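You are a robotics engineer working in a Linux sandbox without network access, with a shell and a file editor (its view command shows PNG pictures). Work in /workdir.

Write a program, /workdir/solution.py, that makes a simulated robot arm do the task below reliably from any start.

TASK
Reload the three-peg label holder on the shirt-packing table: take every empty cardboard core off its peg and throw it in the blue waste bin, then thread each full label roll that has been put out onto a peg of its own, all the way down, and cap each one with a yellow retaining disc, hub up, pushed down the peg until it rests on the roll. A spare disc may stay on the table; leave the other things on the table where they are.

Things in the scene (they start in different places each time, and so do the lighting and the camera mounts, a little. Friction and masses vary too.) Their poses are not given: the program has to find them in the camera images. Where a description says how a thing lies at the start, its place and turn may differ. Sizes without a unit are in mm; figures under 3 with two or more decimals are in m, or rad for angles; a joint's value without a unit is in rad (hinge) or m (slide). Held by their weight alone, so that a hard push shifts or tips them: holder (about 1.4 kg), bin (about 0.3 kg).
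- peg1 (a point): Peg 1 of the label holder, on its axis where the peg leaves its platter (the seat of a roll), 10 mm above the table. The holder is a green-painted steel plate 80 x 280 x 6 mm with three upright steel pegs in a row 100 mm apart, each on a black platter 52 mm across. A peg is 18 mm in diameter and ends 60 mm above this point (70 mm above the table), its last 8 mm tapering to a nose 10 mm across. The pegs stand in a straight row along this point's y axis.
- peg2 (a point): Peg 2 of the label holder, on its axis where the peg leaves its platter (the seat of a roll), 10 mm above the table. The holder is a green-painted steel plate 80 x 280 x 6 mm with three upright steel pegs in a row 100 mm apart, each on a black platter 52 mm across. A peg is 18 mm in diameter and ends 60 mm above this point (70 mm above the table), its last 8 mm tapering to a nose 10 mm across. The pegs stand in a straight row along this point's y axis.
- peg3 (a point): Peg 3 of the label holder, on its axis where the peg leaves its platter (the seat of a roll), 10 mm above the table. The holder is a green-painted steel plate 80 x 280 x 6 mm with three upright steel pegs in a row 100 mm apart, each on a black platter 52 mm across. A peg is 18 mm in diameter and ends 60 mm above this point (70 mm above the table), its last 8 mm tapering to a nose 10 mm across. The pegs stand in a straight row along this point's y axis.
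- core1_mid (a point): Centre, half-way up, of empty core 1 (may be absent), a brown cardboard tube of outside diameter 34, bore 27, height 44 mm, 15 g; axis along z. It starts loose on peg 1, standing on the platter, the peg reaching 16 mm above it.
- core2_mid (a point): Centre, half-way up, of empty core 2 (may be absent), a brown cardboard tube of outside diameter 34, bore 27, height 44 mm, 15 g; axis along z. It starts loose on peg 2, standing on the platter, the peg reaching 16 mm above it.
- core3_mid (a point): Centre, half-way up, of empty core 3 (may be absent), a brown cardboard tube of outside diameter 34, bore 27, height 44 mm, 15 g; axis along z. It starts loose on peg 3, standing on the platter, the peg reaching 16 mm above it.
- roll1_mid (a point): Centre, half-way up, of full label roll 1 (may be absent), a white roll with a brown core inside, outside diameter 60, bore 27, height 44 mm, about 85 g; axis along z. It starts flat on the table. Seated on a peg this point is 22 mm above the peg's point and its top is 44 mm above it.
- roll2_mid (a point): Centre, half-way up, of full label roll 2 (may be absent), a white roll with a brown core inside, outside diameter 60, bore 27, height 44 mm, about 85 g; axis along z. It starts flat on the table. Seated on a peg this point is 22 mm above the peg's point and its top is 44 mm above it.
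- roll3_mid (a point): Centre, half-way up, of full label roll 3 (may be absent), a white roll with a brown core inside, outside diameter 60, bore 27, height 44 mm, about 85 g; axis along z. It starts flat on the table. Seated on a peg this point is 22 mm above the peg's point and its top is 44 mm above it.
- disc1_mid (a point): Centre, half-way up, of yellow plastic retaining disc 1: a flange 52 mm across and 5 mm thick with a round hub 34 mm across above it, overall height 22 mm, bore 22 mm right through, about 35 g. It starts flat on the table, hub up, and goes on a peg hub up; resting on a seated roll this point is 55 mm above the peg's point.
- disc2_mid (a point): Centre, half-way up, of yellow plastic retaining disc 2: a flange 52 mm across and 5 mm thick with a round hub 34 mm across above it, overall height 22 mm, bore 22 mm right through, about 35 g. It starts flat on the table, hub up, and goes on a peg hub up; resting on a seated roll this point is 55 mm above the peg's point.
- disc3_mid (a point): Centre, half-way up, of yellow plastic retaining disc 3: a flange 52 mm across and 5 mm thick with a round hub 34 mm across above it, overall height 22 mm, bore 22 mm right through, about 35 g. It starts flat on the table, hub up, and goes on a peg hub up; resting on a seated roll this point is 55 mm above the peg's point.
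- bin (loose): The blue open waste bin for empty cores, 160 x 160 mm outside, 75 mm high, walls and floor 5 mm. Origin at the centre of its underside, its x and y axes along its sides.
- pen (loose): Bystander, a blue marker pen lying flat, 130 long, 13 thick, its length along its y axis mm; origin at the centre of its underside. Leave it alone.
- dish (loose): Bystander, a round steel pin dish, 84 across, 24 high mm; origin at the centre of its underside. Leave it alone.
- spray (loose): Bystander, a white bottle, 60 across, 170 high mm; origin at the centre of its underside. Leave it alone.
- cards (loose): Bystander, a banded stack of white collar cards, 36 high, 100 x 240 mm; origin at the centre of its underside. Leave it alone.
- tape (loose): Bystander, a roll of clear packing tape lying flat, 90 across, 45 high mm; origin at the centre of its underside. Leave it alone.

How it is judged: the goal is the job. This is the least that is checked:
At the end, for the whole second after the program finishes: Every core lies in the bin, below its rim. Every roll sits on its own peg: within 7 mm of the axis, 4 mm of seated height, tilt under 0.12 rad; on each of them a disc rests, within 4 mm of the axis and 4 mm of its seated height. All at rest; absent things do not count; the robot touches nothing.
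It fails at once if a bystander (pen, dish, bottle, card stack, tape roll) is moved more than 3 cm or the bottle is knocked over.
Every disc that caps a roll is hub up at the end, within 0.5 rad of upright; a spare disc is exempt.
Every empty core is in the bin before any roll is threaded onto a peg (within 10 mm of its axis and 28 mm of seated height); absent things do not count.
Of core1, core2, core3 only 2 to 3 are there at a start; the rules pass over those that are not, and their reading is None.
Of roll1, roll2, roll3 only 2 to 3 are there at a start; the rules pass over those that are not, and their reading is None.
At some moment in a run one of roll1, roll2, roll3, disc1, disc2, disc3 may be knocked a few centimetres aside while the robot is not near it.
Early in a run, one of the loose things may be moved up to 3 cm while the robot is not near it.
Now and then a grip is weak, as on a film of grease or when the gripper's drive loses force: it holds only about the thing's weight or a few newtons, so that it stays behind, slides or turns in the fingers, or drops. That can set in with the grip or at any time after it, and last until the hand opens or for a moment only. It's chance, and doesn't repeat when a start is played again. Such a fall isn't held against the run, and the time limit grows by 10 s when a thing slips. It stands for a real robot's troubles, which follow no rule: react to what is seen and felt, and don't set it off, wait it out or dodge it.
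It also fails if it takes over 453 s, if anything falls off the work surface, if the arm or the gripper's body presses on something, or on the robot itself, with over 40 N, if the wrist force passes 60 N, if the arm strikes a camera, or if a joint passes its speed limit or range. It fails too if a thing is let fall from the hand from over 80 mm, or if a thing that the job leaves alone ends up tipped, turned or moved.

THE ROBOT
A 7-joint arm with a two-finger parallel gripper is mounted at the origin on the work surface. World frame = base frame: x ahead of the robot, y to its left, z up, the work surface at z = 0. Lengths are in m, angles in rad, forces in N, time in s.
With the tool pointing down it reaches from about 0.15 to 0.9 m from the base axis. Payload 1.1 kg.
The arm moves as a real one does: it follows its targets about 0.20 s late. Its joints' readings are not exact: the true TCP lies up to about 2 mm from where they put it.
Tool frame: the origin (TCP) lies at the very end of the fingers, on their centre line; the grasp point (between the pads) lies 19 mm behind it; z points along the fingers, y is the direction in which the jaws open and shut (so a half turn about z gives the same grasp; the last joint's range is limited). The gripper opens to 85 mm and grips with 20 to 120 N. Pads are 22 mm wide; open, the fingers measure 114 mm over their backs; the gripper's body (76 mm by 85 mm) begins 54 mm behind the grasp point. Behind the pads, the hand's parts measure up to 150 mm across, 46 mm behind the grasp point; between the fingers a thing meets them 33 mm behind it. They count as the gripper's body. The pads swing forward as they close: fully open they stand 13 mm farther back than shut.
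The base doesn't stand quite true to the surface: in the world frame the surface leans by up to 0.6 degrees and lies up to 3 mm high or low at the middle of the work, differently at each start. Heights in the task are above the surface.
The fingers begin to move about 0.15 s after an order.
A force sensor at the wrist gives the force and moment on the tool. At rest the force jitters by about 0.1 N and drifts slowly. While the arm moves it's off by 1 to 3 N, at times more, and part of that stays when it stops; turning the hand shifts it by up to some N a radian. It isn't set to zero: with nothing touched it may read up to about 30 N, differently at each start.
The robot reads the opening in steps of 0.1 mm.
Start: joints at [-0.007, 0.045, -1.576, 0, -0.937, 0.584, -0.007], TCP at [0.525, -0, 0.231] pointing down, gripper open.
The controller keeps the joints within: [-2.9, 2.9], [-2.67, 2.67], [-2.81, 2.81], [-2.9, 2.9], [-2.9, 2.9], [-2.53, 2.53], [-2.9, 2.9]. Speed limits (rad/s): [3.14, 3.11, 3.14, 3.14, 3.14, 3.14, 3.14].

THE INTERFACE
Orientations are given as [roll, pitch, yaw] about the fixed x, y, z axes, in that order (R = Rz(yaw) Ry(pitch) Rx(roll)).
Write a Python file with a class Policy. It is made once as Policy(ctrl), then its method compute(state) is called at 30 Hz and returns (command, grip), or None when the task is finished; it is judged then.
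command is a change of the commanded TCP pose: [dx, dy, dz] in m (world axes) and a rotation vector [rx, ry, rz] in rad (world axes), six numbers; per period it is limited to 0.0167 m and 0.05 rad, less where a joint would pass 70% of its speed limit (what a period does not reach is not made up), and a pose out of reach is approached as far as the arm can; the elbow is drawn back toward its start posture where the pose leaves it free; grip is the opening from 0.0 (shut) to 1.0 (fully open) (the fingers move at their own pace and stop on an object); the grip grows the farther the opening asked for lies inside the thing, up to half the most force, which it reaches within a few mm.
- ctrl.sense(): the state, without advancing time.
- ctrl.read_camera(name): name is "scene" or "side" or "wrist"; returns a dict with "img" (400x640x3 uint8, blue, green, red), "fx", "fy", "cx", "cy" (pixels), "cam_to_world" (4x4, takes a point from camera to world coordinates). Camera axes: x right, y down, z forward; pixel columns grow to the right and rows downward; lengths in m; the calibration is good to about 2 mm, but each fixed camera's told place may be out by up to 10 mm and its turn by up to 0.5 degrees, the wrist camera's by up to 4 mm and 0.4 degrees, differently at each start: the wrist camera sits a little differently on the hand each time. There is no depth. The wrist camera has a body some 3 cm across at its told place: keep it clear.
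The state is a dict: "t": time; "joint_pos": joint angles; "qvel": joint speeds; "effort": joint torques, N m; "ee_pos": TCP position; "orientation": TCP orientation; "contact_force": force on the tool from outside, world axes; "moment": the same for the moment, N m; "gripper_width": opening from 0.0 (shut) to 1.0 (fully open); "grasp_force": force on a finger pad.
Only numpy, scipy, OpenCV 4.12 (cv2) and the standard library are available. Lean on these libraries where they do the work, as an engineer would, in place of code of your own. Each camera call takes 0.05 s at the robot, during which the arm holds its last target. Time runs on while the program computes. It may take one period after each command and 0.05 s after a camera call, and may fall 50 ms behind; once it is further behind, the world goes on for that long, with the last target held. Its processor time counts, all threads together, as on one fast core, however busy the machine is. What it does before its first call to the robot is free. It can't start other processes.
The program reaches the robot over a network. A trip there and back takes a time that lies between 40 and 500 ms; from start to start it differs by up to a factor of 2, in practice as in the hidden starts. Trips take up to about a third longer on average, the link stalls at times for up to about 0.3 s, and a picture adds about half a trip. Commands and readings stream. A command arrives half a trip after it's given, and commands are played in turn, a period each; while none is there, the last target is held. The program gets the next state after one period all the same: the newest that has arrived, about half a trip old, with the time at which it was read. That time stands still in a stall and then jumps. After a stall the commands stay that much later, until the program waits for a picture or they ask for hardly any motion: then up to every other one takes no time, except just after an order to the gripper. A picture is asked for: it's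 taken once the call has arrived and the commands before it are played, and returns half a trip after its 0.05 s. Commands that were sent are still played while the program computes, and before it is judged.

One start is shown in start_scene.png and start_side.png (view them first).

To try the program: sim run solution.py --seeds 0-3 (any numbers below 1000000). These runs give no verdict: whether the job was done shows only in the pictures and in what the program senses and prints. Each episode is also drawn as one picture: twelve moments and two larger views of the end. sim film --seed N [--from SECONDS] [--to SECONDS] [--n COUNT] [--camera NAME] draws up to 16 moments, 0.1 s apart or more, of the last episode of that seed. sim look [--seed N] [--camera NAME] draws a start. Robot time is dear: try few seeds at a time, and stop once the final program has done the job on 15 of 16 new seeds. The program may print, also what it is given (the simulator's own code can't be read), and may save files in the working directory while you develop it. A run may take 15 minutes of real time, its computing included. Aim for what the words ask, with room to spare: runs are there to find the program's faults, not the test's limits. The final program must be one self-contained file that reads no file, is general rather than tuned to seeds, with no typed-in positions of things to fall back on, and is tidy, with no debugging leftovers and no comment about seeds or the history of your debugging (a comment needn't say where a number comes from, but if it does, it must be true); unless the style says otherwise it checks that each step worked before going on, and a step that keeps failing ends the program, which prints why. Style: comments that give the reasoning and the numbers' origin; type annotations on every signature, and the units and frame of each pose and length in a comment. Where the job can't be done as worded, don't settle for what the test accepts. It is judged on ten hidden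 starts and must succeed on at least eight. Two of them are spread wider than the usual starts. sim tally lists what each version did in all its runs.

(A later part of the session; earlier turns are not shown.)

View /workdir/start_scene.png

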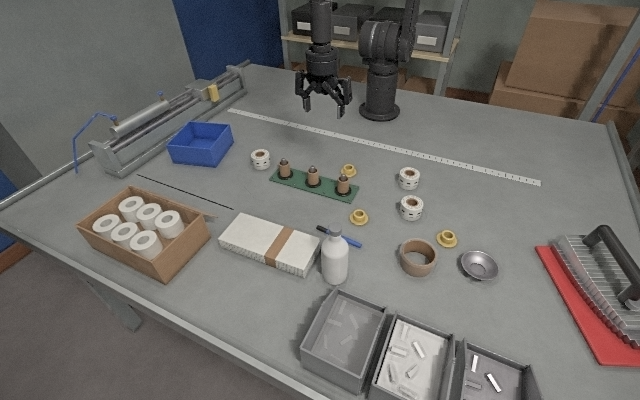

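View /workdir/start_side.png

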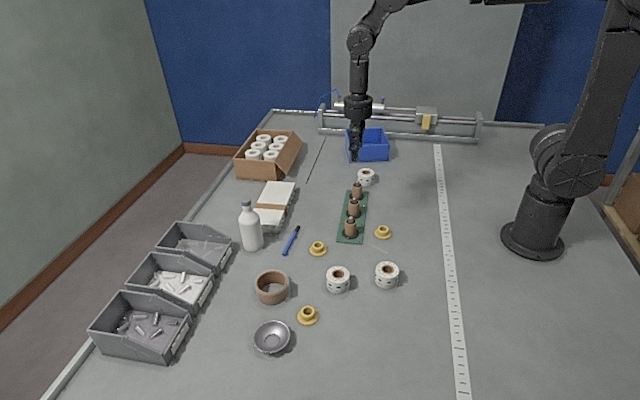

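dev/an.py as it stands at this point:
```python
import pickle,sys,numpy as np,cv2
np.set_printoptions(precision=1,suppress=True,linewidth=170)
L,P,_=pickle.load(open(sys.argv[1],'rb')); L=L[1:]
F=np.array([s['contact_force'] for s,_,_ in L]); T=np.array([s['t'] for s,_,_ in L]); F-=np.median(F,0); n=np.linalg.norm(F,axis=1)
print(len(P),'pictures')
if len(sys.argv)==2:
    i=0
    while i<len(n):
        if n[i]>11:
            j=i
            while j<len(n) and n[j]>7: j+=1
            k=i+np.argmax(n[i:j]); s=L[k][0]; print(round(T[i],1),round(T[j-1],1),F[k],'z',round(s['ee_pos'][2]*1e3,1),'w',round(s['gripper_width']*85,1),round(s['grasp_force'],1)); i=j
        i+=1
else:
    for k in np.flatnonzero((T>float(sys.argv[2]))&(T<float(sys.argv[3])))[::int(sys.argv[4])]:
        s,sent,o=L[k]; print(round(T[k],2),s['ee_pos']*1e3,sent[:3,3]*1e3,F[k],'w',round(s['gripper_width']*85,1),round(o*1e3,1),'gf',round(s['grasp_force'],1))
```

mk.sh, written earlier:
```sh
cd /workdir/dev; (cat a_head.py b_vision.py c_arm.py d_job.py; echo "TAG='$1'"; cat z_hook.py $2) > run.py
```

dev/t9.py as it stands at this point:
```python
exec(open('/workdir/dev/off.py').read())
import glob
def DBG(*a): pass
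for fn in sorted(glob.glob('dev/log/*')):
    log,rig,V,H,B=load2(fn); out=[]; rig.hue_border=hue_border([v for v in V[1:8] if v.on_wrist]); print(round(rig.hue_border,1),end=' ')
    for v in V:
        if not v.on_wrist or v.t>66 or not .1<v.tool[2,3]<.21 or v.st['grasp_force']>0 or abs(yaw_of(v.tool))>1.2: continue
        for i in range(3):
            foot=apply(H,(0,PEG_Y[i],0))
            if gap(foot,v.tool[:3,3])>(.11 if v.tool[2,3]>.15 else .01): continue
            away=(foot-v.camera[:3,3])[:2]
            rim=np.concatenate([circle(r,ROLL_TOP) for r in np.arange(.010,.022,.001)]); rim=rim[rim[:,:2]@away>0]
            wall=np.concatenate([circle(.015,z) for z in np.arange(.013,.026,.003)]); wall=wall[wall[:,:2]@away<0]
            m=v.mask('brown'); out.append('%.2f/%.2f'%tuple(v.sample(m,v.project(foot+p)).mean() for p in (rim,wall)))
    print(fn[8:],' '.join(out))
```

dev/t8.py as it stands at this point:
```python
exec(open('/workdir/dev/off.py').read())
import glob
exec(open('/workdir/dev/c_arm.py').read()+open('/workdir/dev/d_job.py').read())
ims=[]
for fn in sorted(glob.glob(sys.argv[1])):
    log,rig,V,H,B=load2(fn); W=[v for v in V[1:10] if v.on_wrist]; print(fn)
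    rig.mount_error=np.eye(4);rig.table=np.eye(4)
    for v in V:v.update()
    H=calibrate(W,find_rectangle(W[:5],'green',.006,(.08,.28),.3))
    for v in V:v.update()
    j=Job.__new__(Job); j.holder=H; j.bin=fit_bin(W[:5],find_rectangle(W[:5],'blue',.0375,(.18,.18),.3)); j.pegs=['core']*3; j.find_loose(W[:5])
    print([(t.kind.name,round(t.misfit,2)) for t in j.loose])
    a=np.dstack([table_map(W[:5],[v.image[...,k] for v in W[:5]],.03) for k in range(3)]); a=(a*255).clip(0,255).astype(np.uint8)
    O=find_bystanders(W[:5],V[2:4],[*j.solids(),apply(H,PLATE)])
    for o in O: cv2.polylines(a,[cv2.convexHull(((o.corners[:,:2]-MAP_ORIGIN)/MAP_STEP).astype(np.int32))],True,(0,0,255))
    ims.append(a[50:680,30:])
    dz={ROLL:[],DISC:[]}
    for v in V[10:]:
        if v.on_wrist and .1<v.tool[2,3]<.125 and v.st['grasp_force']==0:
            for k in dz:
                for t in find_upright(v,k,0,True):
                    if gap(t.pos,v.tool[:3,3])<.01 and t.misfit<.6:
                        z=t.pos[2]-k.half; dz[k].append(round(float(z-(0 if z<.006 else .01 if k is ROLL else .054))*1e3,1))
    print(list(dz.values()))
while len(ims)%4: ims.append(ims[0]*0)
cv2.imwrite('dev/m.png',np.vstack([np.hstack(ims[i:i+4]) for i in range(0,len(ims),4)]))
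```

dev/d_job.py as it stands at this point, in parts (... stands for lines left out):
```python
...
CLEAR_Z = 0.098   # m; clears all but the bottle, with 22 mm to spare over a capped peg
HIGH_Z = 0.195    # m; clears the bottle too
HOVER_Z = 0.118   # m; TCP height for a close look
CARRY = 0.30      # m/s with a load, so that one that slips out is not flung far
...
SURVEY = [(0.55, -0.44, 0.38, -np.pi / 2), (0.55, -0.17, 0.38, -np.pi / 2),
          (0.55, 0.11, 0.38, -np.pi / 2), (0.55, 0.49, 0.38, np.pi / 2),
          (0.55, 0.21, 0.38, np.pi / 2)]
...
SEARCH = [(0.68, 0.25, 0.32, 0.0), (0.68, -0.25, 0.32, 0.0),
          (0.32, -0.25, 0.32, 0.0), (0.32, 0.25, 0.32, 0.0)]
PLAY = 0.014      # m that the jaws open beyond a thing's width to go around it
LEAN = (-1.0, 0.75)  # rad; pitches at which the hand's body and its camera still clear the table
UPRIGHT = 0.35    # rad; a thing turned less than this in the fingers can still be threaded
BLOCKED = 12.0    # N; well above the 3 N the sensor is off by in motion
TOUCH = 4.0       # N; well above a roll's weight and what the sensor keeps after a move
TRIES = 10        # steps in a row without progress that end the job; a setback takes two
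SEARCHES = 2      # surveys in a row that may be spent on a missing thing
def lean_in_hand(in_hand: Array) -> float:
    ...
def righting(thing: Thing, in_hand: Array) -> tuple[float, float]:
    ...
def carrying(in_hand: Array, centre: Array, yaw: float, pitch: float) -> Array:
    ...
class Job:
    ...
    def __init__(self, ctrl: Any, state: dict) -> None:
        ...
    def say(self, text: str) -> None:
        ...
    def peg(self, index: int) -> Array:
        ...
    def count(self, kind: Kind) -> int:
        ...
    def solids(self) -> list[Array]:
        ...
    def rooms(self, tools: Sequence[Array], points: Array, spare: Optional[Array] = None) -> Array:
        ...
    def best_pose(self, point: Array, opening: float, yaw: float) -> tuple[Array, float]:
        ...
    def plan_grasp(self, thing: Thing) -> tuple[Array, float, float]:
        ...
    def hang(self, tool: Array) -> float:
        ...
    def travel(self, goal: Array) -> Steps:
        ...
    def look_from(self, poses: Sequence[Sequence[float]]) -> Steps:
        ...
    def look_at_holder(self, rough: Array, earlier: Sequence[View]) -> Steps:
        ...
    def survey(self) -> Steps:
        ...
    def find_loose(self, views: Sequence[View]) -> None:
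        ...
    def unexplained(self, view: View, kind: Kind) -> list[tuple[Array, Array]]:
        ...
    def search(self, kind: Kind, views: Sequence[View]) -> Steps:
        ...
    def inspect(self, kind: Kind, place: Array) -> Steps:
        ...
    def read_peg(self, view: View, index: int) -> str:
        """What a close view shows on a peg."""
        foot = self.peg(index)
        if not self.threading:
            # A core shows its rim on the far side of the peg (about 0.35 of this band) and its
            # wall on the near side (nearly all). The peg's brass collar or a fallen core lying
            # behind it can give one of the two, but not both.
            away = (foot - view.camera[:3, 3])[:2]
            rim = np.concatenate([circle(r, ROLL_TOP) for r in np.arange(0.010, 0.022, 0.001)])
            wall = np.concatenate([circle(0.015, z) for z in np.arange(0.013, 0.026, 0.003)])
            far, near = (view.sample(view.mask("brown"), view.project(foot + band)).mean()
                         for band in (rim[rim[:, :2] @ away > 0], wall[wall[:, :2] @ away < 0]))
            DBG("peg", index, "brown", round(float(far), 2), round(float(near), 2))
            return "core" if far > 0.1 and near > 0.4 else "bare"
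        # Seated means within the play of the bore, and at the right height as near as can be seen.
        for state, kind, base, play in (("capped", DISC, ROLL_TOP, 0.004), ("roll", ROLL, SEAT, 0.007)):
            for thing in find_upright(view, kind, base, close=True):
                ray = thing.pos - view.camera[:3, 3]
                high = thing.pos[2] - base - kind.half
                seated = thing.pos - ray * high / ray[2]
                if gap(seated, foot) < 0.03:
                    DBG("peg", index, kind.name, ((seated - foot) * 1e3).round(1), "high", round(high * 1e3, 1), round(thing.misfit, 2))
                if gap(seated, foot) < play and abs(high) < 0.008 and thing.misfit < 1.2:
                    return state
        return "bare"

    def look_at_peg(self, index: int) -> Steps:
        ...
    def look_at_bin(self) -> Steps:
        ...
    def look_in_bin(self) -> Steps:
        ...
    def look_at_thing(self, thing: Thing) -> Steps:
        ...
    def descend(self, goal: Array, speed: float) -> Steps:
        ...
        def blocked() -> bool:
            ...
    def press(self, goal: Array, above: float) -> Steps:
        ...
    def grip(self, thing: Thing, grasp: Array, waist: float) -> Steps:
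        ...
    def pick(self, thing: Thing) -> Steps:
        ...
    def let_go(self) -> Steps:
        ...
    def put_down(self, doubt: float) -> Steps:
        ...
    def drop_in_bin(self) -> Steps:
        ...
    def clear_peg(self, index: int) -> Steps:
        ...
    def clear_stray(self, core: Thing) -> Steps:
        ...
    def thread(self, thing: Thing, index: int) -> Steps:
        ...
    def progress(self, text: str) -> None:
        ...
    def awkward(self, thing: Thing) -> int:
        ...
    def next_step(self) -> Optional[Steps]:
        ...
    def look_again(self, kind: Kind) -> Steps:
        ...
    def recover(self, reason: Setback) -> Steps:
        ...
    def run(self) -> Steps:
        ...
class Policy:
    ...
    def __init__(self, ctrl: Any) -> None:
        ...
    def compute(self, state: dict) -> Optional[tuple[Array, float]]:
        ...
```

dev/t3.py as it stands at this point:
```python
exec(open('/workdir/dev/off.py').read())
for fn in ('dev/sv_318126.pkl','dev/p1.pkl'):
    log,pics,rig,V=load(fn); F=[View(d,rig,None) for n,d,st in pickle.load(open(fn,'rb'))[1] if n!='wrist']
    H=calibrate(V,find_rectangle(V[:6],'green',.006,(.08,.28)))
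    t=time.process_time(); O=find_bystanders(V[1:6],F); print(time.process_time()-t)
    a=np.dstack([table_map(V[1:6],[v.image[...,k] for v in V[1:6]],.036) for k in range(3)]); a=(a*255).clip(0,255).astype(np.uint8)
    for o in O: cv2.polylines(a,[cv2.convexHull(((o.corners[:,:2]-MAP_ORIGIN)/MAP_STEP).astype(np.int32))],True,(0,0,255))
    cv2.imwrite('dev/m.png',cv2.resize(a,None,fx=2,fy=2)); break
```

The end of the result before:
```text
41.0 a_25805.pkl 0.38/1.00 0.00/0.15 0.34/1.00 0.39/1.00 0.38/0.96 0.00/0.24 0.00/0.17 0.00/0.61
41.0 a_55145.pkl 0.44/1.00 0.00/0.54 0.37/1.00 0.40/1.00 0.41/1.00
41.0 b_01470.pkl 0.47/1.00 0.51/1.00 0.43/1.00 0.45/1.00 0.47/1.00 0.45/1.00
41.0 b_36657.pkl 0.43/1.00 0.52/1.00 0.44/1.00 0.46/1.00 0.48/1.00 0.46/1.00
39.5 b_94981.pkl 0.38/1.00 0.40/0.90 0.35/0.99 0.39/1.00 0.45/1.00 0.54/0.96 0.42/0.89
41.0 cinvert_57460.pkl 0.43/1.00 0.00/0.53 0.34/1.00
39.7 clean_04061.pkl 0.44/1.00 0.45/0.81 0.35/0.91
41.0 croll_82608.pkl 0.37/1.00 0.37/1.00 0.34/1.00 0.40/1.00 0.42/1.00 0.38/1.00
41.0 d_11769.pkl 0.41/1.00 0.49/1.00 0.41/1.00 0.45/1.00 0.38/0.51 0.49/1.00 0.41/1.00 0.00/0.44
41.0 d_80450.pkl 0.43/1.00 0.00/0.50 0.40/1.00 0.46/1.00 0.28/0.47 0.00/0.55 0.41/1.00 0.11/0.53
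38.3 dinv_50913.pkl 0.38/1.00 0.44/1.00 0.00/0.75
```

```bash
cd /workdir; python3 - <<'E'
s=open('dev/t9.py').read()
a=s.index("            away="); b=s.index("    print(fn[8:]")
s=s[:a]+'''            wall=v.project(foot+np.concatenate([circle(.015,z) for z in np.linspace(.012,.054,8)]))
            for part in (cylinder(.014,SEAT,.012),cylinder(.010,SEAT,PEG_TOP)):
                wall=wall[hull_distance(wall,v.project(foot+part))>0]
            out.append('%.2f'%v.sample(v.mask('brown'),wall).mean())
'''+s[b:]
open('dev/t9.py','w').write(s)
E
python3 dev/t9.py
```

```text
41.0 a_25805.pkl 0.99 0.02 1.00 1.00 0.95 0.00 0.02 0.06
41.0 a_55145.pkl 1.00 0.19 0.98 0.98 1.00
41.0 b_01470.pkl 1.00 1.00 1.00 1.00 1.00 1.00
41.0 b_36657.pkl 1.00 1.00 1.00 1.00 1.00 1.00
39.5 b_94981.pkl 0.99 0.91 0.95 0.98 0.99 0.95 0.94
41.0 cinvert_57460.pkl 1.00 0.16 0.95
39.7 clean_04061.pkl 1.00 0.91 0.94
41.0 croll_82608.pkl 1.00 1.00 0.99 1.00 1.00 1.00
41.0 d_11769.pkl 1.00 1.00 0.98 1.00 0.20 1.00 0.98 0.03
41.0 d_80450.pkl 1.00 0.16 0.98 1.00 0.00 0.15 0.99 0.08
38.3 dinv_50913.pkl 1.00 1.00 0.14
```

```bash
cd /workdir; python3 - <<'E'
s=open('dev/d_job.py').read()
a=s.index("            # A core shows its rim"); b=s.index("        # Seated means")
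s=s[:a]+'''            # Where a core would show, leaving out the peg and its brass collar, over 0.9 is brown
            # with a core and up to 0.2 without, even if a fallen one lies just behind.
            wall = view.project(foot + np.concatenate([circle(0.015, z)
                                                       for z in np.linspace(0.012, ROLL_TOP, 8)]))
            for part in (cylinder(0.014, SEAT, 0.012), cylinder(0.010, SEAT, PEG_TOP)):
                wall = wall[hull_distance(wall, view.project(foot + part)) > 0]
            DBG("peg", index, "brown", round(float(view.sample(view.mask("brown"), wall).mean()), 2))
            return "core" if view.sample(view.mask("brown"), wall).mean() > 0.55 else "bare"
'''+s[b:]
open('dev/d_job.py','w').write(s)
E
sh dev/mk.sh e h_drop.py; time sim run dev/run.py --seeds 23,24,26 > dev/e.txt; grep -v 'brown\|refit [0-9]\|# bin [12]' dev/e.txt
```

```text
seed 23: ran (327.94 s, 8.64 s of it while the program computed)
  peaks (forces smoothed over 0.04 s; joint_speed as a share of its limit): {'wrist_N': 21.38, 'joint_speed': 0.64}
  printed:
             # hue 41.0
             # trim [0.39 0.02 0.69]
             # calib 32 32 [-1.34 -1.48  2.87  2.45 -2.    2.1   2.5  -5.38 -2.48  0.22 -1.15  1.21] 0.18
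             # bottle [0.735 0.355 0.   ] 2.2625058 1.2909386 [0.695 0.4   0.   ]
      24.0 s  pegs: core, core, core; on the table: roll, roll, disc, disc, disc
             # [('roll', [599.0, 304.0, 22.0], 0.09), ('roll', [454.0, -235.0, 22.0], 0.11), ('disc', [498.0, 415.0, 11.0], 0.16), ('disc', [549.0, 189.0, 11.0], 0.17), ('disc', [473.0, 306.0, 11.0], 0.19)]
             # grip 31.1 58.8
      31.9 s  TEST DROP core
      33.0 s  setback: it slipped out of the fingers
             # bin fill 0 0
             # anyway core 2 [1.25, 1.06, 0.37, 1.06, 0.37] [650.8 -71.4  20.3] [0.27 0.92 0.29]
      64.3 s  found a core tilted by 73 degrees
             # bottle [0.735 0.355 0.   ] 2.2951634 1.2741842 [0.7   0.395 0.   ]
      64.3 s  pegs: bare, core, core; on the table: roll, roll, disc, disc, disc, core
             # [('roll', [599.0, 304.0, 22.0], 0.09), ('roll', [454.0, -235.0, 22.0], 0.11), ('disc', [499.0, 415.0, 11.0], 0.17), ('disc', [435.0, 250.0, 11.0], 0.17), ('disc', [549.0, 189.0, 11.0], 0.18), ('core', [651.0, -71.0, 20.0], 0.37)]
             # odd grasp 1.28 -0.0 room 7.5
             # grip 30.8 59.3
             # bin fill 1350 0
      80.8 s  1 of 3 cores in the bin
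             # grip 31.1 58.7
             # bin fill 2484 1350
      96.8 s  2 of 3 cores in the bin
             # grip 31.1 58.7
             # bin fill 3357 2484
     113.8 s  3 of 3 cores in the bin
             # bottle [0.735 0.355 0.   ] 2.2937655 1.2935767 [0.695 0.4   0.   ]
     133.7 s  pegs: bare, bare, bare; on the table: roll, roll, disc, disc, disc
             # [('roll', [599.0, 304.0, 22.0], 0.09), ('roll', [454.0, -235.0, 22.0], 0.1), ('disc', [498.0, 415.0, 11.0], 0.16), ('disc', [548.0, 189.0, 11.0], 0.17), ('disc', [435.0, 250.0, 11.0], 0.17)]
             # pick roll 0.9 0.15 dz -1.1
             # grip 57.8 62.7
     142.6 s  TEST DROP roll
             # held roll 1 [ 0.5  4.  10.2] tilt 0.0 4.77
             # held roll 1 [  0.1   2.6 -10.5] tilt 0.511 4.59
     144.2 s  setback: the roll has turned in the fingers
             # put down [0.52  0.05  0.015] 0.1 0.0
     144.3 s  setback: it slipped out of the fingers
             # anyway roll 3 [4.57, 4.57, 23.52, 0.29, 0.29] [517.8 112.   28.8] [-0.5   0.87  0.01]
     174.0 s  found a roll tilted by 89 degrees
             # bottle [0.735 0.355 0.   ] 2.29696 1.1669995 [0.7   0.395 0.   ]
     174.0 s  pegs: bare, bare, bare; on the table: roll, disc, disc, disc, roll
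             # [('roll', [454.0, -235.0, 22.0], 0.11), ('disc', [435.0, 250.0, 11.0], 0.16), ('disc', [549.0, 189.0, 11.0], 0.16), ('disc', [499.0, 415.0, 11.0], 0.17), ('roll', [518.0, 112.0, 29.0], 0.29)]
             # pick roll 0.6 0.14 dz 0.0
             # grip 56.9 63.9
             # held roll 1 [ 0.1 -0.2  0.4] tilt -0.0 0.33
             # press -1.0 [-2.5 -0.5 11.1]
             # peg 0 roll [-0.2 -0.1 32. ] high 0.7 0.18
     195.9 s  roll on peg 1
             # odd grasp 2.09 0.5 room 13.1
             # grip 57.8 64.0
             # put down [0.472 0.11  0.017] 1.41 -1.0
             # press 0.5 [-0.1 -1.3  4.7]
     217.0 s  set the roll down to take it afresh
             # pick roll 1.4 0.15 dz -1.3
             # grip 57.0 63.8
             # held roll 1 [ 0.3 -0.3 -0.1] tilt 0.0 0.31
             # press -2.5 [-3.6 -0.7 14.3]
             # peg 1 roll [ 0.6 -0.2 32. ] high -0.6 0.19
     239.4 s  roll on peg 2
             # pick disc 0.6 0.23 dz 0.4
             # grip 31.1 59.4
     247.5 s  TEST DROP disc
             # held disc 1 [  0.1  19.2 -59.4] tilt 0.0 6.35
             # held disc 1 [-13.1   8.6 -15.2] tilt -0.614 6.02
     249.0 s  setback: the disc has turned in the fingers
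             # put down [0.52  0.05  0.008] 0.1 0.0
     249.1 s  setback: it slipped out of the fingers
             # peg 0 roll [-0.3  0.1 32. ] high 2.3 0.1
             # peg 1 roll [ 0.8 -0.4 32. ] high 0.3 0.12
             # bottle [0.735 0.355 0.   ] 2.3129225 1.1218684 [0.7   0.395 0.   ]
     271.7 s  pegs: roll, roll, bare; on the table: disc, disc, disc
             # [('disc', [435.0, 250.0, 11.0], 0.16), ('disc', [499.0, 415.0, 11.0], 0.17), ('disc', [579.0, 138.0, 11.0], 0.69)]
             # pick disc 4.2 0.18 dz 18.6
             # anyway disc 3 [0.3, 0.21, 0.21, 0.21, 0.21, 0.21, 0.21, 0.21] [577.6 142.9  11.2] [-0.01  0.   -1.  ]
     281.5 s  found a disc tilted by 179 degrees
             # pick disc 0.4 0.26 dz -0.8
             # grip 30.9 59.4
             # held disc 1 [-1.  -0.5  2.7] tilt 0.0 0.43
             # press -4.0 [-3.4  0.7  9.8]
             # peg 1 disc [ 2.3 -0.8 65. ] high -1.9 0.26
     302.4 s  disc on peg 2
             # pick disc 0.7 0.26 dz 0.6
             # grip 31.4 58.9
             # held disc 1 [-0.7 -0.4  2.3] tilt -0.0 0.33
             # press -2.5 [-1.5  0.1  5.5]
             # peg 0 disc [ 0.9 -0.4 65. ] high -1.1 0.23
     323.2 s  disc on peg 1
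             # peg 0 disc [ 0.9  0.1 65. ] high -1.6 0.29
             # peg 1 disc [ 2.2 -0.8 65. ] high -2.1 0.23
     325.8 s  done; pegs: capped, capped, bare; 3 cores in the bin
    /workdir/dev/log/e_11769.pkl wall 585 in pictures 115 79 trip 0.5512307692307559
seed 24: ran (238.16 s, 7.64 s of it while the program computed)
  peaks (forces smoothed over 0.04 s; joint_speed as a share of its limit): {'wrist_N': 37.5, 'joint_speed': 0.4}
  printed:
             # hue 41.0
             # trim [ 0.37 -0.44  0.77]
             # calib 36 36 [ 1.48  2.62  0.13 -3.24  2.55  8.39 -0.41  7.45 -5.93 -0.27  0.2   4.18] 0.17
             # bottle [0.75  0.165 0.   ] 2.5879 1.2419903 [0.76  0.105 0.   ]
      20.9 s  pegs: core, bare, core; on the table: roll, roll, disc, disc, roll, disc
             # [('roll', [436.0, 348.0, 22.0], 0.07), ('roll', [466.0, -50.0, 22.0], 0.09), ('disc', [589.0, 241.0, 11.0], 0.13), ('disc', [444.0, -242.0, 11.0], 0.15), ('roll', [454.0, 194.0, 22.0], 0.16), ('disc', [532.0, 111.0, 11.0], 0.2)]
             # grip 31.7 58.8
      28.4 s  TEST DROP core
      29.4 s  setback: it slipped out of the fingers
             # bin fill 0 0
             # anyway core 3 [1.51, 1.38, 1.32, 0.36, 0.36] [ 614.9 -165.    21.7] [-0.29  0.96  0.  ]
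      56.6 s  found a core tilted by 90 degrees
             # bottle [0.75  0.165 0.   ] 2.5467796 1.2178491 [0.765 0.105 0.   ]
      56.6 s  pegs: bare, bare, core; on the table: roll, roll, disc, disc, roll, disc, core
             # [('roll', [449.0, 288.0, 22.0], 0.08), ('roll', [465.0, -50.0, 22.0], 0.09), ('disc', [589.0, 241.0, 11.0], 0.15), ('disc', [532.0, 111.0, 11.0], 0.18), ('roll', [454.0, 194.0, 22.0], 0.19), ('disc', [444.0, -241.0, 11.0], 0.25), ('core', [615.0, -165.0, 22.0], 0.36)]
             # odd grasp 1.86 -0.0 room -4.4
             # grip 30.8 59.3
             # bin fill 1341 0
      72.7 s  1 of 2 cores in the bin
             # grip 31.9 58.8
             # bin fill 2511 1341
      87.3 s  2 of 2 cores in the bin
             # bottle [0.75  0.165 0.   ] 2.534924 1.2015615 [0.765 0.105 0.   ]
     105.0 s  pegs: bare, bare, bare; on the table: roll, roll, disc, roll, disc, disc
             # [('roll', [449.0, 288.0, 22.0], 0.09), ('roll', [465.0, -50.0, 22.0], 0.09), ('disc', [589.0, 241.0, 11.0], 0.15), ('roll', [454.0, 194.0, 22.0], 0.18), ('disc', [532.0, 111.0, 11.0], 0.19), ('disc', [444.0, -241.0, 11.0], 0.24)]
             # pick roll 0.5 0.16 dz 1.4
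             # grip 57.2 63.9
     113.2 s  TEST DROP roll
             # held roll 1 [-111.4    6.7   95.9] tilt 0.0 0.2
     114.8 s  setback: it slipped out of the fingers
             # bottle [0.75  0.165 0.   ] 2.5348725 1.2005281 [0.765 0.105 0.   ]
     133.9 s  pegs: bare, bare, bare; on the table: roll, roll, disc, disc, roll, disc
             # [('roll', [449.0, 288.0, 22.0], 0.08), ('roll', [529.0, -33.0, 22.0], 0.09), ('disc', [589.0, 241.0, 11.0], 0.15), ('disc', [532.0, 111.0, 11.0], 0.19), ('roll', [454.0, 194.0, 22.0], 0.2), ('disc', [444.0, -241.0, 11.0], 0.25)]
             # pick roll 0.6 0.14 dz 0.9
             # grip 57.8 64.1
             # held roll 1 [ 0.2 -0.4  0.1] tilt 0.0 0.3
             # press 0.5 [-1.3 -0.6  5.6]
             # peg 1 roll [-0.5  0.3 32. ] high 1.3 0.17
     150.3 s  roll on peg 2
             # pick roll 0.5 0.15 dz 1.2
             # grip 57.0 63.8
             # held roll 1 [ 0.3 -0.4 -0.2] tilt 0.0 0.28
             # press 0.5 [-1.4 -0.3  6.3]
             # peg 2 roll [-0.5  1.3 32. ] high 1.6 0.16
     166.3 s  roll on peg 3
             # pick roll 0.1 0.16 dz 0.1
             # grip 57.1 63.9
             # held roll 1 [ 0.4 -0.4 -0.1] tilt 0.0 0.3
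             # press -1.0 [-3.2  0.9 13.6]
             # peg 0 roll [-0.1  1.  32. ] high 0.4 0.17
     184.0 s  roll on peg 1
             # pick disc 0.8 0.29 dz 1.5
             # grip 31.5 59.4
     191.0 s  TEST DROP disc
             # held disc 1 [-1.2 -0.8  3.4] tilt -0.0 0.52
             # peg 2 disc [ 1.2 -0.  65. ] high -0.3 0.34
     200.4 s  disc on peg 3
             # pick disc 2.0 0.29 dz 0.5
             # grip 30.8 59.5
             # held disc 1 [-1.4 -0.9  3.4] tilt 0.0 0.54
             # press -4.0 [-1.7  1.5  8.4]
             # peg 0 disc [ 1.6 -0.3 65. ] high -1.3 0.36
     217.3 s  disc on peg 1
             # pick disc 0.8 0.27 dz 2.0
             # grip 31.2 59.4
             # held disc 1 [-0.9 -0.8  2.9] tilt 0.0 0.52
             # press -4.0 [-3.5 -1.1 14. ]
             # peg 1 disc [ 1.3 -0.1 65. ] high -0.1 0.34
     234.6 s  disc on peg 2
             # peg 0 disc [ 1.5 -0.  65. ] high -1.1 0.2
             # peg 1 disc [ 1.2 -0.  65. ] high 0.4 0.2
             # peg 2 disc [ 0.9 -0.3 65. ] high -1.4 0.24
     236.3 s  done; pegs: capped, capped, capped; 2 cores in the bin
    /workdir/dev/log/e_80450.pkl wall 420 in pictures 64 65 trip 0.35900000000001103
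seed 26: ran (260.11 s, 9.07 s of it while the program computed)
  peaks (forces smoothed over 0.04 s; joint_speed as a share of its limit): {'wrist_N': 40.7, 'joint_speed': 0.41}
  printed:
             # hue 41.0
             # trim [ 0.39 -0.24  0.64]
             # calib 36 36 [-0.59 -2.81 -1.39  0.87  3.13  1.18 -0.92 -4.17  4.13 -0.21 -1.48  2.94] 0.17
             # bottle [0.76  0.205 0.   ] 2.3763356 1.074153 [0.715 0.165 0.   ]
      21.4 s  pegs: core, core, core; on the table: roll, disc, disc, roll, disc
             # [('roll', [417.0, 145.0, 22.0], 0.12), ('disc', [424.0, 291.0, 11.0], 0.13), ('disc', [486.0, 236.0, 11.0], 0.15), ('roll', [542.0, -201.0, 22.0], 0.15), ('disc', [421.0, 51.0, 11.0], 0.18)]
             # grip 31.1 59.3
      28.9 s  TEST DROP core
      30.0 s  setback: it slipped out of the fingers
             # bin fill 0 0
             # anyway core 3 [1.51, 0.43, 1.52, 1.51, 0.43] [ 600.7 -162.1   16.1] [-0.97  0.25  0.05]
      58.1 s  found a core tilted by 87 degrees
             # bottle [0.76  0.205 0.   ] 2.3113956 1.0370026 [0.715 0.165 0.   ]
      58.1 s  pegs: bare, core, core; on the table: roll, roll, disc, disc, disc, core
             # [('roll', [417.0, 145.0, 22.0], 0.11), ('roll', [542.0, -201.0, 22.0], 0.13), ('disc', [486.0, 236.0, 11.0], 0.14), ('disc', [424.0, 291.0, 11.0], 0.15), ('disc', [421.0, 51.0, 11.0], 0.19), ('core', [601.0, -162.0, 16.0], 0.43)]
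             # odd grasp -0.25 -0.0 room 1.6
             # grip 30.6 59.3
             # bin fill 1323 0
      71.8 s  1 of 3 cores in the bin
             # grip 31.0 59.3
             # bin fill 2349 1323
      86.5 s  2 of 3 cores in the bin
             # grip 30.9 59.3
             # bin fill 3420 2349
     101.8 s  3 of 3 cores in the bin
             # bottle [0.76  0.205 0.   ] 2.305492 1.0552304 [0.715 0.165 0.   ]
     119.6 s  pegs: bare, bare, bare; on the table: roll, roll, disc, disc, disc
             # [('roll', [417.0, 145.0, 22.0], 0.12), ('roll', [482.0, -241.0, 22.0], 0.12), ('disc', [486.0, 236.0, 11.0], 0.13), ('disc', [424.0, 291.0, 11.0], 0.15), ('disc', [421.0, 51.0, 11.0], 0.17)]
             # pick roll 0.3 0.16 dz -0.2
             # grip 57.8 64.1
     127.8 s  TEST DROP roll
             # held roll 1 [ -0.5  -0.2 -12.9] tilt 0.0 12.1
             # held roll 1 [ -0.4 -28.3 -10.1] tilt -0.387 1.44
     129.1 s  setback: the roll has turned in the fingers
             # put down [0.349 0.146 0.006] 1.64 0.4
     129.3 s  setback: it slipped out of the fingers
             # bottle [0.76  0.205 0.   ] 2.2711933 1.0509198 [0.715 0.165 0.   ]
     148.9 s  pegs: bare, bare, bare; on the table: roll, roll, disc, disc, disc
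             # [('roll', [435.0, 154.0, 22.0], 0.11), ('roll', [481.0, -241.0, 22.0], 0.12), ('disc', [487.0, 236.0, 11.0], 0.13), ('disc', [423.0, 291.0, 11.0], 0.15), ('disc', [421.0, 51.0, 11.0], 0.18)]
             # pick roll 0.5 0.15 dz -0.4
             # grip 57.6 64.0
             # held roll 1 [-0.   0.   0.9] tilt 0.0 0.29
             # press -1.0 [-2.4 -0.6  8.6]
             # peg 2 roll [ 0.   0.2 32. ] high -0.1 0.15
     167.4 s  roll on peg 3
             # pick roll 0.4 0.15 dz -0.3
             # grip 56.9 63.8
             # held roll 1 [0.1 0.  0.4] tilt 0.0 0.3
             # press -1.0 [-2.3  0.2 12.2]
             # peg 0 roll [-0.1  0.3 32. ] high 0.4 0.15
     184.3 s  roll on peg 1
             # pick disc 0.2 0.24 dz -0.4
             # grip 31.1 59.4
     191.6 s  TEST DROP disc
     192.8 s  setback: the disc has turned in the fingers
             # put down [0.32  0.15  0.008] 0.44 0.0
     192.9 s  setback: it slipped out of the fingers
             # peg 0 roll [-0.2  0.4 32. ] high 1.6 0.11
             # peg 2 roll [-0.   0.1 32. ] high 1.5 0.14
             # bottle [0.76  0.205 0.   ] 2.3220391 1.0728676 [0.69 0.24 0.  ]
     212.5 s  pegs: roll, bare, roll; on the table: disc, disc, disc
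             # [('disc', [423.0, 291.0, 11.0], 0.13), ('disc', [421.0, 50.0, 11.0], 0.19), ('disc', [464.0, 196.0, 11.0], 0.62)]
             # pick disc 10.2 0.25 dz 16.8
             # anyway disc 3 [0.34, 0.21, 0.21, 0.21, 0.21, 0.21, 0.21, 0.21] [466.2 205.7  11.3] [ 0.02  0.01 -1.  ]
     222.4 s  found a disc tilted by 179 degrees
             # pick disc 0.9 0.27 dz 0.2
             # grip 30.9 59.4
             # held disc 1 [-1.  -0.   2.6] tilt -0.0 0.33
             # press -2.5 [-1.4 -0.2  6.7]
             # peg 2 disc [ 1.1  0.3 65. ] high -0.5 0.25
     238.9 s  disc on peg 3
             # pick disc 0.6 0.27 dz 0.5
             # grip 31.1 59.4
             # held disc 1 [-0.9 -0.1  2.7] tilt 0.0 0.35
             # press -2.5 [-0.7  0.6  5.2]
             # peg 0 disc [ 1.2  0.2 65. ] high -0.9 0.28
     256.0 s  disc on peg 1
             # peg 0 disc [ 1.   0.5 65. ] high -2.1 0.26
             # peg 2 disc [ 1.   0.1 65. ] high -2.2 0.24
     258.4 s  done; pegs: capped, bare, capped; 3 cores in the bin
    /workdir/dev/log/e_30341.pkl wall 457 in pictures 79 76 trip 0.378153846153859
seed 23 drawn, picture: /workdir/pics/film_18_23.png
seed 24 drawn, picture: /workdir/pics/film_18_24.png
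seed 26 drawn, picture: /workdir/pics/film_18_26.png
3 run

real	9m55.134s
user	0m0.035s
sys	0m0.005s
```

```bash
cd /workdir; for f in dev/log/e_*; do python3 dev/an.py $f; done; python3 dev/an.py dev/log/e_30341.pkl 61.5 64 2;  python3 dev/an.py dev/log/e_80450.pkl 61 63.5 3; cat > dev/t11.py <<'E'
exec(open('/workdir/dev/off.py').read())
import glob,dataclasses
def DBG(*a): pass
Vs=[]
for fn in sorted(glob.glob('dev/log/e_*')):
    log,rig,V,H,B=load2(fn); rig.hue_border=41
    Vs+=[v for v in V if v.on_wrist and v.t>185 and v.st['grasp_force']>10 and v.st['gripper_width']<.45]
for z,r in ((-.010,.0166),(-.008,.0166),(-.007,.0166),(-.007,.0163)):
    K=dataclasses.replace(DISC,parts=(circle(.0253,z),cylinder(r,-.006,.011))); E=FLIP@pose(.0025*UP)
    print(z,r,[((w-E)[[0,2],3]*1e3).round(1).tolist() for w in (fit_in_hand(v,K,E) for v in Vs) if w is not None])
E
python3 dev/t11.py
```

View /workdir/pics/film_18_23.png

```text
79 pictures
87.3 88.1 [ 0.9  0.4 11.9] z 32.8 w 31.4 55.6
140.2 140.9 [-2.9 -1.7 22.1] z 15.7 w 58.1 56.4
181.3 181.9 [-2.8  1.8 19.7] z 18.8 w 57.7 31.6
202.2 202.8 [-5.9  5.3 20.8] z 20.4 w 58.3 58.0
224.5 225.0 [-2.6 -0.8 14.1] z 15.5 w 57.9 27.8
236.3 237.2 [-3.6 -1.9 13.6] z 26.8 w 57.0 65.1
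244.9 245.5 [-1.9 -0.7 18.2] z 10.5 w 31.9 43.1
287.4 288.0 [-1.4 -0.9 16.7] z 9.3 w 31.8 36.5
308.5 309.1 [-1.8 -1.7 17.8] z 9.2 w 31.9 46.7
76 pictures
26.8 27.4 [-1.9  0.7 14.2] z 29.6 w 31.9 41.1
76.7 77.4 [-1.   0.6 12.4] z 29.2 w 31.8 36.7
125.4 126.0 [-6.5 -2.3 41. ] z 14.5 w 58.5 54.9
155.4 156.0 [-7.2 -1.7 39.5] z 14.2 w 58.3 52.8
172.3 173.0 [-3.8  1.5 23. ] z 15.6 w 57.7 32.7
181.7 182.3 [-2.3 -0.2 12.1] z 25.3 w 56.9 65.0
189.3 189.9 [-3.6 -1.3 21.1] z 7.0 w 31.9 44.0
227.1 227.7 [-3.8 -0.1 21.8] z 8.3 w 31.8 39.5
243.6 244.2 [-3.6 -1.4 21.4] z 7.5 w 31.9 43.3
65 pictures
26.3 27.4 [-1.8  0.2 14.7] z 29.0 w 32.0 49.5
77.6 78.4 [-2.9 -0.4 16.1] z 30.5 w 32.2 53.1
110.7 111.4 [-4.7  0.3 31. ] z 14.4 w 57.9 42.8
139.8 140.4 [-7.7  0.6 38.4] z 14.7 w 58.3 55.4
155.1 155.7 [-3.2 -1.1 23.7] z 15.9 w 57.7 35.4
171.0 171.5 [-3.  -2.4 24.7] z 16.2 w 57.8 39.0
181.5 182.2 [-3.1  1.  13.5] z 24.3 w 57.1 65.1
188.7 189.3 [-3.6 -0.8 23.1] z 9.4 w 32.0 49.6
205.4 205.9 [-1.6  0.6 16.2] z 5.7 w 31.7 35.0
222.3 223.1 [-1.7 -1.3 17.6] z 11.0 w 31.9 45.0
232.1 232.9 [-3.2 -1.  14. ] z 63.2 w 31.2 60.6
76 pictures
61.53 [ 600.6 -161.2   29.5] [ 600.7 -162.     8.8] [1.3 0.2 1.2] w 48.0 48.0 gf 0.0
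61.66 [ 600.5 -161.2   17.6] [ 600.7 -162.     8.8] [-1.  -0.1 -0.5] w 48.0 48.0 gf 0.0
61.7 [ 600.5 -161.2   14.8] [ 600.7 -162.     8.8] [-0.8 -0.3 -1.1] w 48.0 48.0 gf 0.0
61.77 [ 600.5 -161.2   11.8] [ 600.7 -162.     8.8] [-0.7 -0.4 -0.1] w 48.0 48.0 gf 0.0
61.86 [ 600.8 -161.2   10.1] [ 600.7 -162.     8.8] [-0.4  0.1  0.2] w 48.0 48.0 gf 0.0
61.92 [ 601.1 -161.3    9.7] [ 600.7 -162.     8.8] [-0.4  0.   0.2] w 48.0 48.0 gf 0.0
61.95 [ 601.1 -161.3    9.7] [ 600.7 -162.     8.8] [-0.3  0.4  0.5] w 48.0 48.0 gf 0.0
61.96 [ 601.2 -161.3    9.7] [ 600.7 -162.     8.8] [-0.5  0.5  0.3] w 48.0 43.1 gf 0.0
62.02 [ 601.3 -161.3    9.6] [ 600.7 -162.     8.8] [-0.5  0.2  0.3] w 48.0 38.3 gf 0.0
62.17 [ 601.2 -161.4    9.3] [ 600.7 -162.     8.8] [-0.5  0.1  0.1] w 48.0 33.4 gf 0.0
62.21 [ 601.1 -161.3    9.2] [ 600.7 -162.     8.8] [-0.2 -0.2  0.4] w 48.0 31.0 gf 0.0
62.28 [ 601.2 -161.3    9.1] [ 600.7 -162.     8.8] [-0.4  0.2  0.4] w 48.0 31.0 gf 0.0
62.34 [ 601.1 -161.3    9. ] [ 600.7 -162.     8.8] [-0.7  0.2  0.4] w 48.0 31.0 gf 0.0
62.44 [ 601.1 -161.3    8.9] [ 600.7 -162.     8.8] [-0.4  0.1  0.2] w 48.0 31.0 gf 0.0
62.52 [ 601.1 -161.3    8.8] [ 600.7 -162.     8.8] [-0.4  0.2  0.2] w 45.2 31.0 gf 0.0
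62.58 [ 601.1 -161.3    8.8] [ 600.7 -162.     8.8] [-0.2  0.2  0.3] w 40.4 31.0 gf 0.0
62.65 [ 601.1 -161.5    8.8] [ 600.7 -162.     8.8] [-0.4  0.   0.6] w 35.5 31.0 gf 0.0
62.72 [ 601.2 -161.6    8.9] [ 600.7 -162.     9.3] [-0.8  0.8  7.1] w 31.6 31.0 gf 26.5
62.74 [ 601.2 -161.6    8.9] [ 600.7 -162.    12. ] [-0.6  1.2  7.3] w 31.6 31.0 gf 27.6
62.81 [ 601.2 -161.6    8.9] [ 600.7 -162.    13.8] [-0.6  1.2  7.7] w 31.6 31.0 gf 27.7
62.92 [ 601.2 -161.6    8.9] [ 600.7 -162.    13.8] [-0.4  1.2  7.6] w 31.6 31.0 gf 27.7
62.99 [ 601.2 -161.6    8.9] [ 600.7 -162.    13.8] [-0.4  1.1  7.6] w 31.6 31.0 gf 27.7
63.06 [ 601.2 -161.6    8.9] [ 600.7 -162.    13.8] [-0.5  1.   7.8] w 31.6 31.0 gf 27.7
63.12 [ 601.2 -161.6    8.9] [ 600.7 -162.    13.8] [-0.6  1.1  7.9] w 31.6 27.0 gf 27.7
63.18 [ 601.2 -161.6    8.9] [ 600.7 -162.    13.8] [-0.4  1.1  7.7] w 31.6 27.0 gf 27.7
63.25 [ 601.2 -161.7    8.9] [ 600.7 -162.    13.8] [-0.4  1.2  7.6] w 31.6 27.0 gf 27.7
63.32 [ 601.3 -161.7    9. ] [ 600.7 -162.    13.8] [1.  0.7 7. ] w 31.6 27.0 gf 27.7
63.38 [ 601.2 -161.6    9. ] [ 600.7 -162.    13.8] [1.9 0.4 5.4] w 31.6 27.0 gf 27.6
63.45 [ 600.8 -161.5    9. ] [ 600.7 -162.    13.8] [ 0.9 -0.5  3.7] w 31.6 27.0 gf 27.5
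63.5 [ 600.2 -161.4    9. ] [ 600.7 -162.    13.8] [-0.3 -0.4  0.6] w 31.6 27.0 gf 27.4
63.55 [ 599.8 -161.3    9.3] [ 600.7 -162.    13.8] [ 0.2 -0.3  0.7] w 30.6 27.0 gf 59.3
63.62 [ 599.1 -161.2    9.8] [ 600.7 -162.    13.8] [-0.6  0.5 -0.3] w 30.6 27.0 gf 59.3
63.71 [ 599.1 -161.3   10.8] [ 600.7 -162.    13.8] [-0.2  0.2  0.1] w 30.6 27.0 gf 59.3
63.76 [ 599.1 -161.3   11.3] [ 600.7 -162.    13.8] [-0.7  0.1  0. ] w 30.6 27.0 gf 59.3
63.8 [ 599.3 -161.3   11.7] [ 600.7 -162.    13.8] [-0.6  0.2  0.4] w 30.6 27.0 gf 59.3
63.87 [ 599.8 -161.5   12.4] [ 600.8 -162.    16.2] [-0.7  0.1  0. ] w 30.6 27.0 gf 59.3
63.96 [ 600.3 -161.6   13.1] [ 600.8 -162.    22.8] [-0.2 -0.2  0. ] w 30.6 27.0 gf 59.3
65 pictures
61.03 [ 614.1 -165.4  100.7] [ 614.7 -165.2   30.2] [ 0.4 -0.9  0.1] w 48.0 48.0 gf 0.0
61.13 [ 614.7 -165.5   91.3] [ 614.7 -165.2   20.3] [-1.1 -1.2  1.2] w 48.0 48.0 gf 0.0
61.22 [ 614.7 -165.4   79.8] [ 614.8 -165.1   14.3] [ 1.4 -0.7  2.2] w 48.0 48.0 gf 0.0
61.37 [ 614.3 -165.2   59.4] [ 614.8 -165.1   13.1] [-0.1 -0.   0.8] w 48.0 48.0 gf 0.0
61.45 [ 614.3 -165.    47.6] [ 614.8 -165.1   13.1] [ 1.4 -0.3  0.3] w 48.0 48.0 gf 0.0
61.53 [ 614.3 -164.8   36.7] [ 614.8 -165.1   13.1] [-0.3 -1.1 -1. ] w 48.0 48.0 gf 0.0
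61.67 [ 614.3 -164.7   23. ] [ 614.8 -165.1   13.1] [-0.5 -0.5 -0.6] w 48.0 48.0 gf 0.0
61.77 [ 614.2 -164.6   16.8] [ 614.8 -165.1   13.1] [ 0.7 -0.3 -0.7] w 48.0 48.0 gf 0.0
61.85 [ 614.5 -164.6   14.6] [ 614.8 -165.1   13.1] [ 0.3 -0.2 -0.6] w 48.0 48.0 gf 0.0
61.94 [ 614.9 -164.8   14. ] [ 614.8 -165.1   13.1] [ 0.4 -0.3  0.3] w 48.0 48.0 gf 0.0
62.07 [ 615.1 -164.8   13.8] [ 614.8 -165.1   13.1] [ 0.4 -0.  -0. ] w 48.0 40.7 gf 0.0
62.16 [ 615.1 -164.8   13.6] [ 614.8 -165.1   13.1] [ 0.4 -0.5  0. ] w 48.0 33.4 gf 0.0
62.27 [ 615.1 -164.8   13.4] [ 614.8 -165.1   13.1] [ 0.2 -0.2  0.1] w 48.0 31.0 gf 0.0
62.3 [ 615.1 -164.8   13.3] [ 614.8 -165.1   13.1] [ 0.1 -0.4  0.2] w 48.0 31.0 gf 0.0
62.47 [ 615.  -164.8   13.2] [ 614.8 -165.1   13.1] [ 0.2 -0.4 -0.1] w 43.8 31.0 gf 0.0
62.57 [ 615.1 -164.7   13.1] [ 614.8 -165.1   13.1] [ 0.2 -0.4 -0.1] w 36.5 31.0 gf 0.0
62.67 [ 615.1 -164.8   13.2] [ 614.8 -165.1   13.1] [-0.3 -0.6  6.4] w 31.6 31.0 gf 29.3
62.76 [ 615.1 -164.8   13.2] [ 614.8 -165.1   16.4] [-0.3 -0.5  5.7] w 31.6 31.0 gf 29.5
62.86 [ 615.2 -164.8   13.2] [ 614.7 -165.1   18.1] [-0.3 -0.4  5.9] w 31.6 31.0 gf 29.5
62.94 [ 615.1 -164.8   13.1] [ 614.7 -165.1   18.1] [-0.3 -0.6  5.9] w 31.6 31.0 gf 29.5
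63.06 [ 615.2 -164.8   13.2] [ 614.7 -165.1   18.1] [-0.3 -0.5  5.8] w 31.6 27.0 gf 29.5
63.15 [ 615.1 -164.8   13.2] [ 614.7 -165.1   18.1] [-0.4 -0.6  5.6] w 31.6 27.0 gf 29.5
63.25 [ 615.1 -164.8   13.2] [ 614.7 -165.1   18.1] [-0.2 -0.6  5.7] w 31.6 27.0 gf 29.5
63.34 [ 615.1 -164.8   13.2] [ 614.7 -165.1   18.1] [ 1.2 -0.7  5.2] w 31.6 27.0 gf 29.5
63.45 [ 615.  -164.8   13.2] [ 614.7 -165.1   18.1] [ 1.7 -0.9  4.9] w 31.6 27.0 gf 29.5
-0.01 0.0166 [[-0.7, 2.3], [-1.0, 2.6], [-0.9, 2.7], [-1.2, 3.4], [-1.4, 3.4], [-0.9, 2.9]]
-0.008 0.0166 [[0.5, 0.8], [0.3, 1.0], [0.5, 1.1], [-0.0, 1.8], [-0.2, 1.9], [0.3, 1.4]]
-0.007 0.0166 [[1.2, 0.1], [1.0, 0.2], [1.1, 0.3], [0.6, 1.1], [0.4, 1.1], [0.8, 0.6]]
-0.007 0.0163 [[1.4, -0.6], [1.3, -0.6], [1.4, -0.4], [0.8, 0.3], [0.6, 0.4], [1.1, -0.1]]
```

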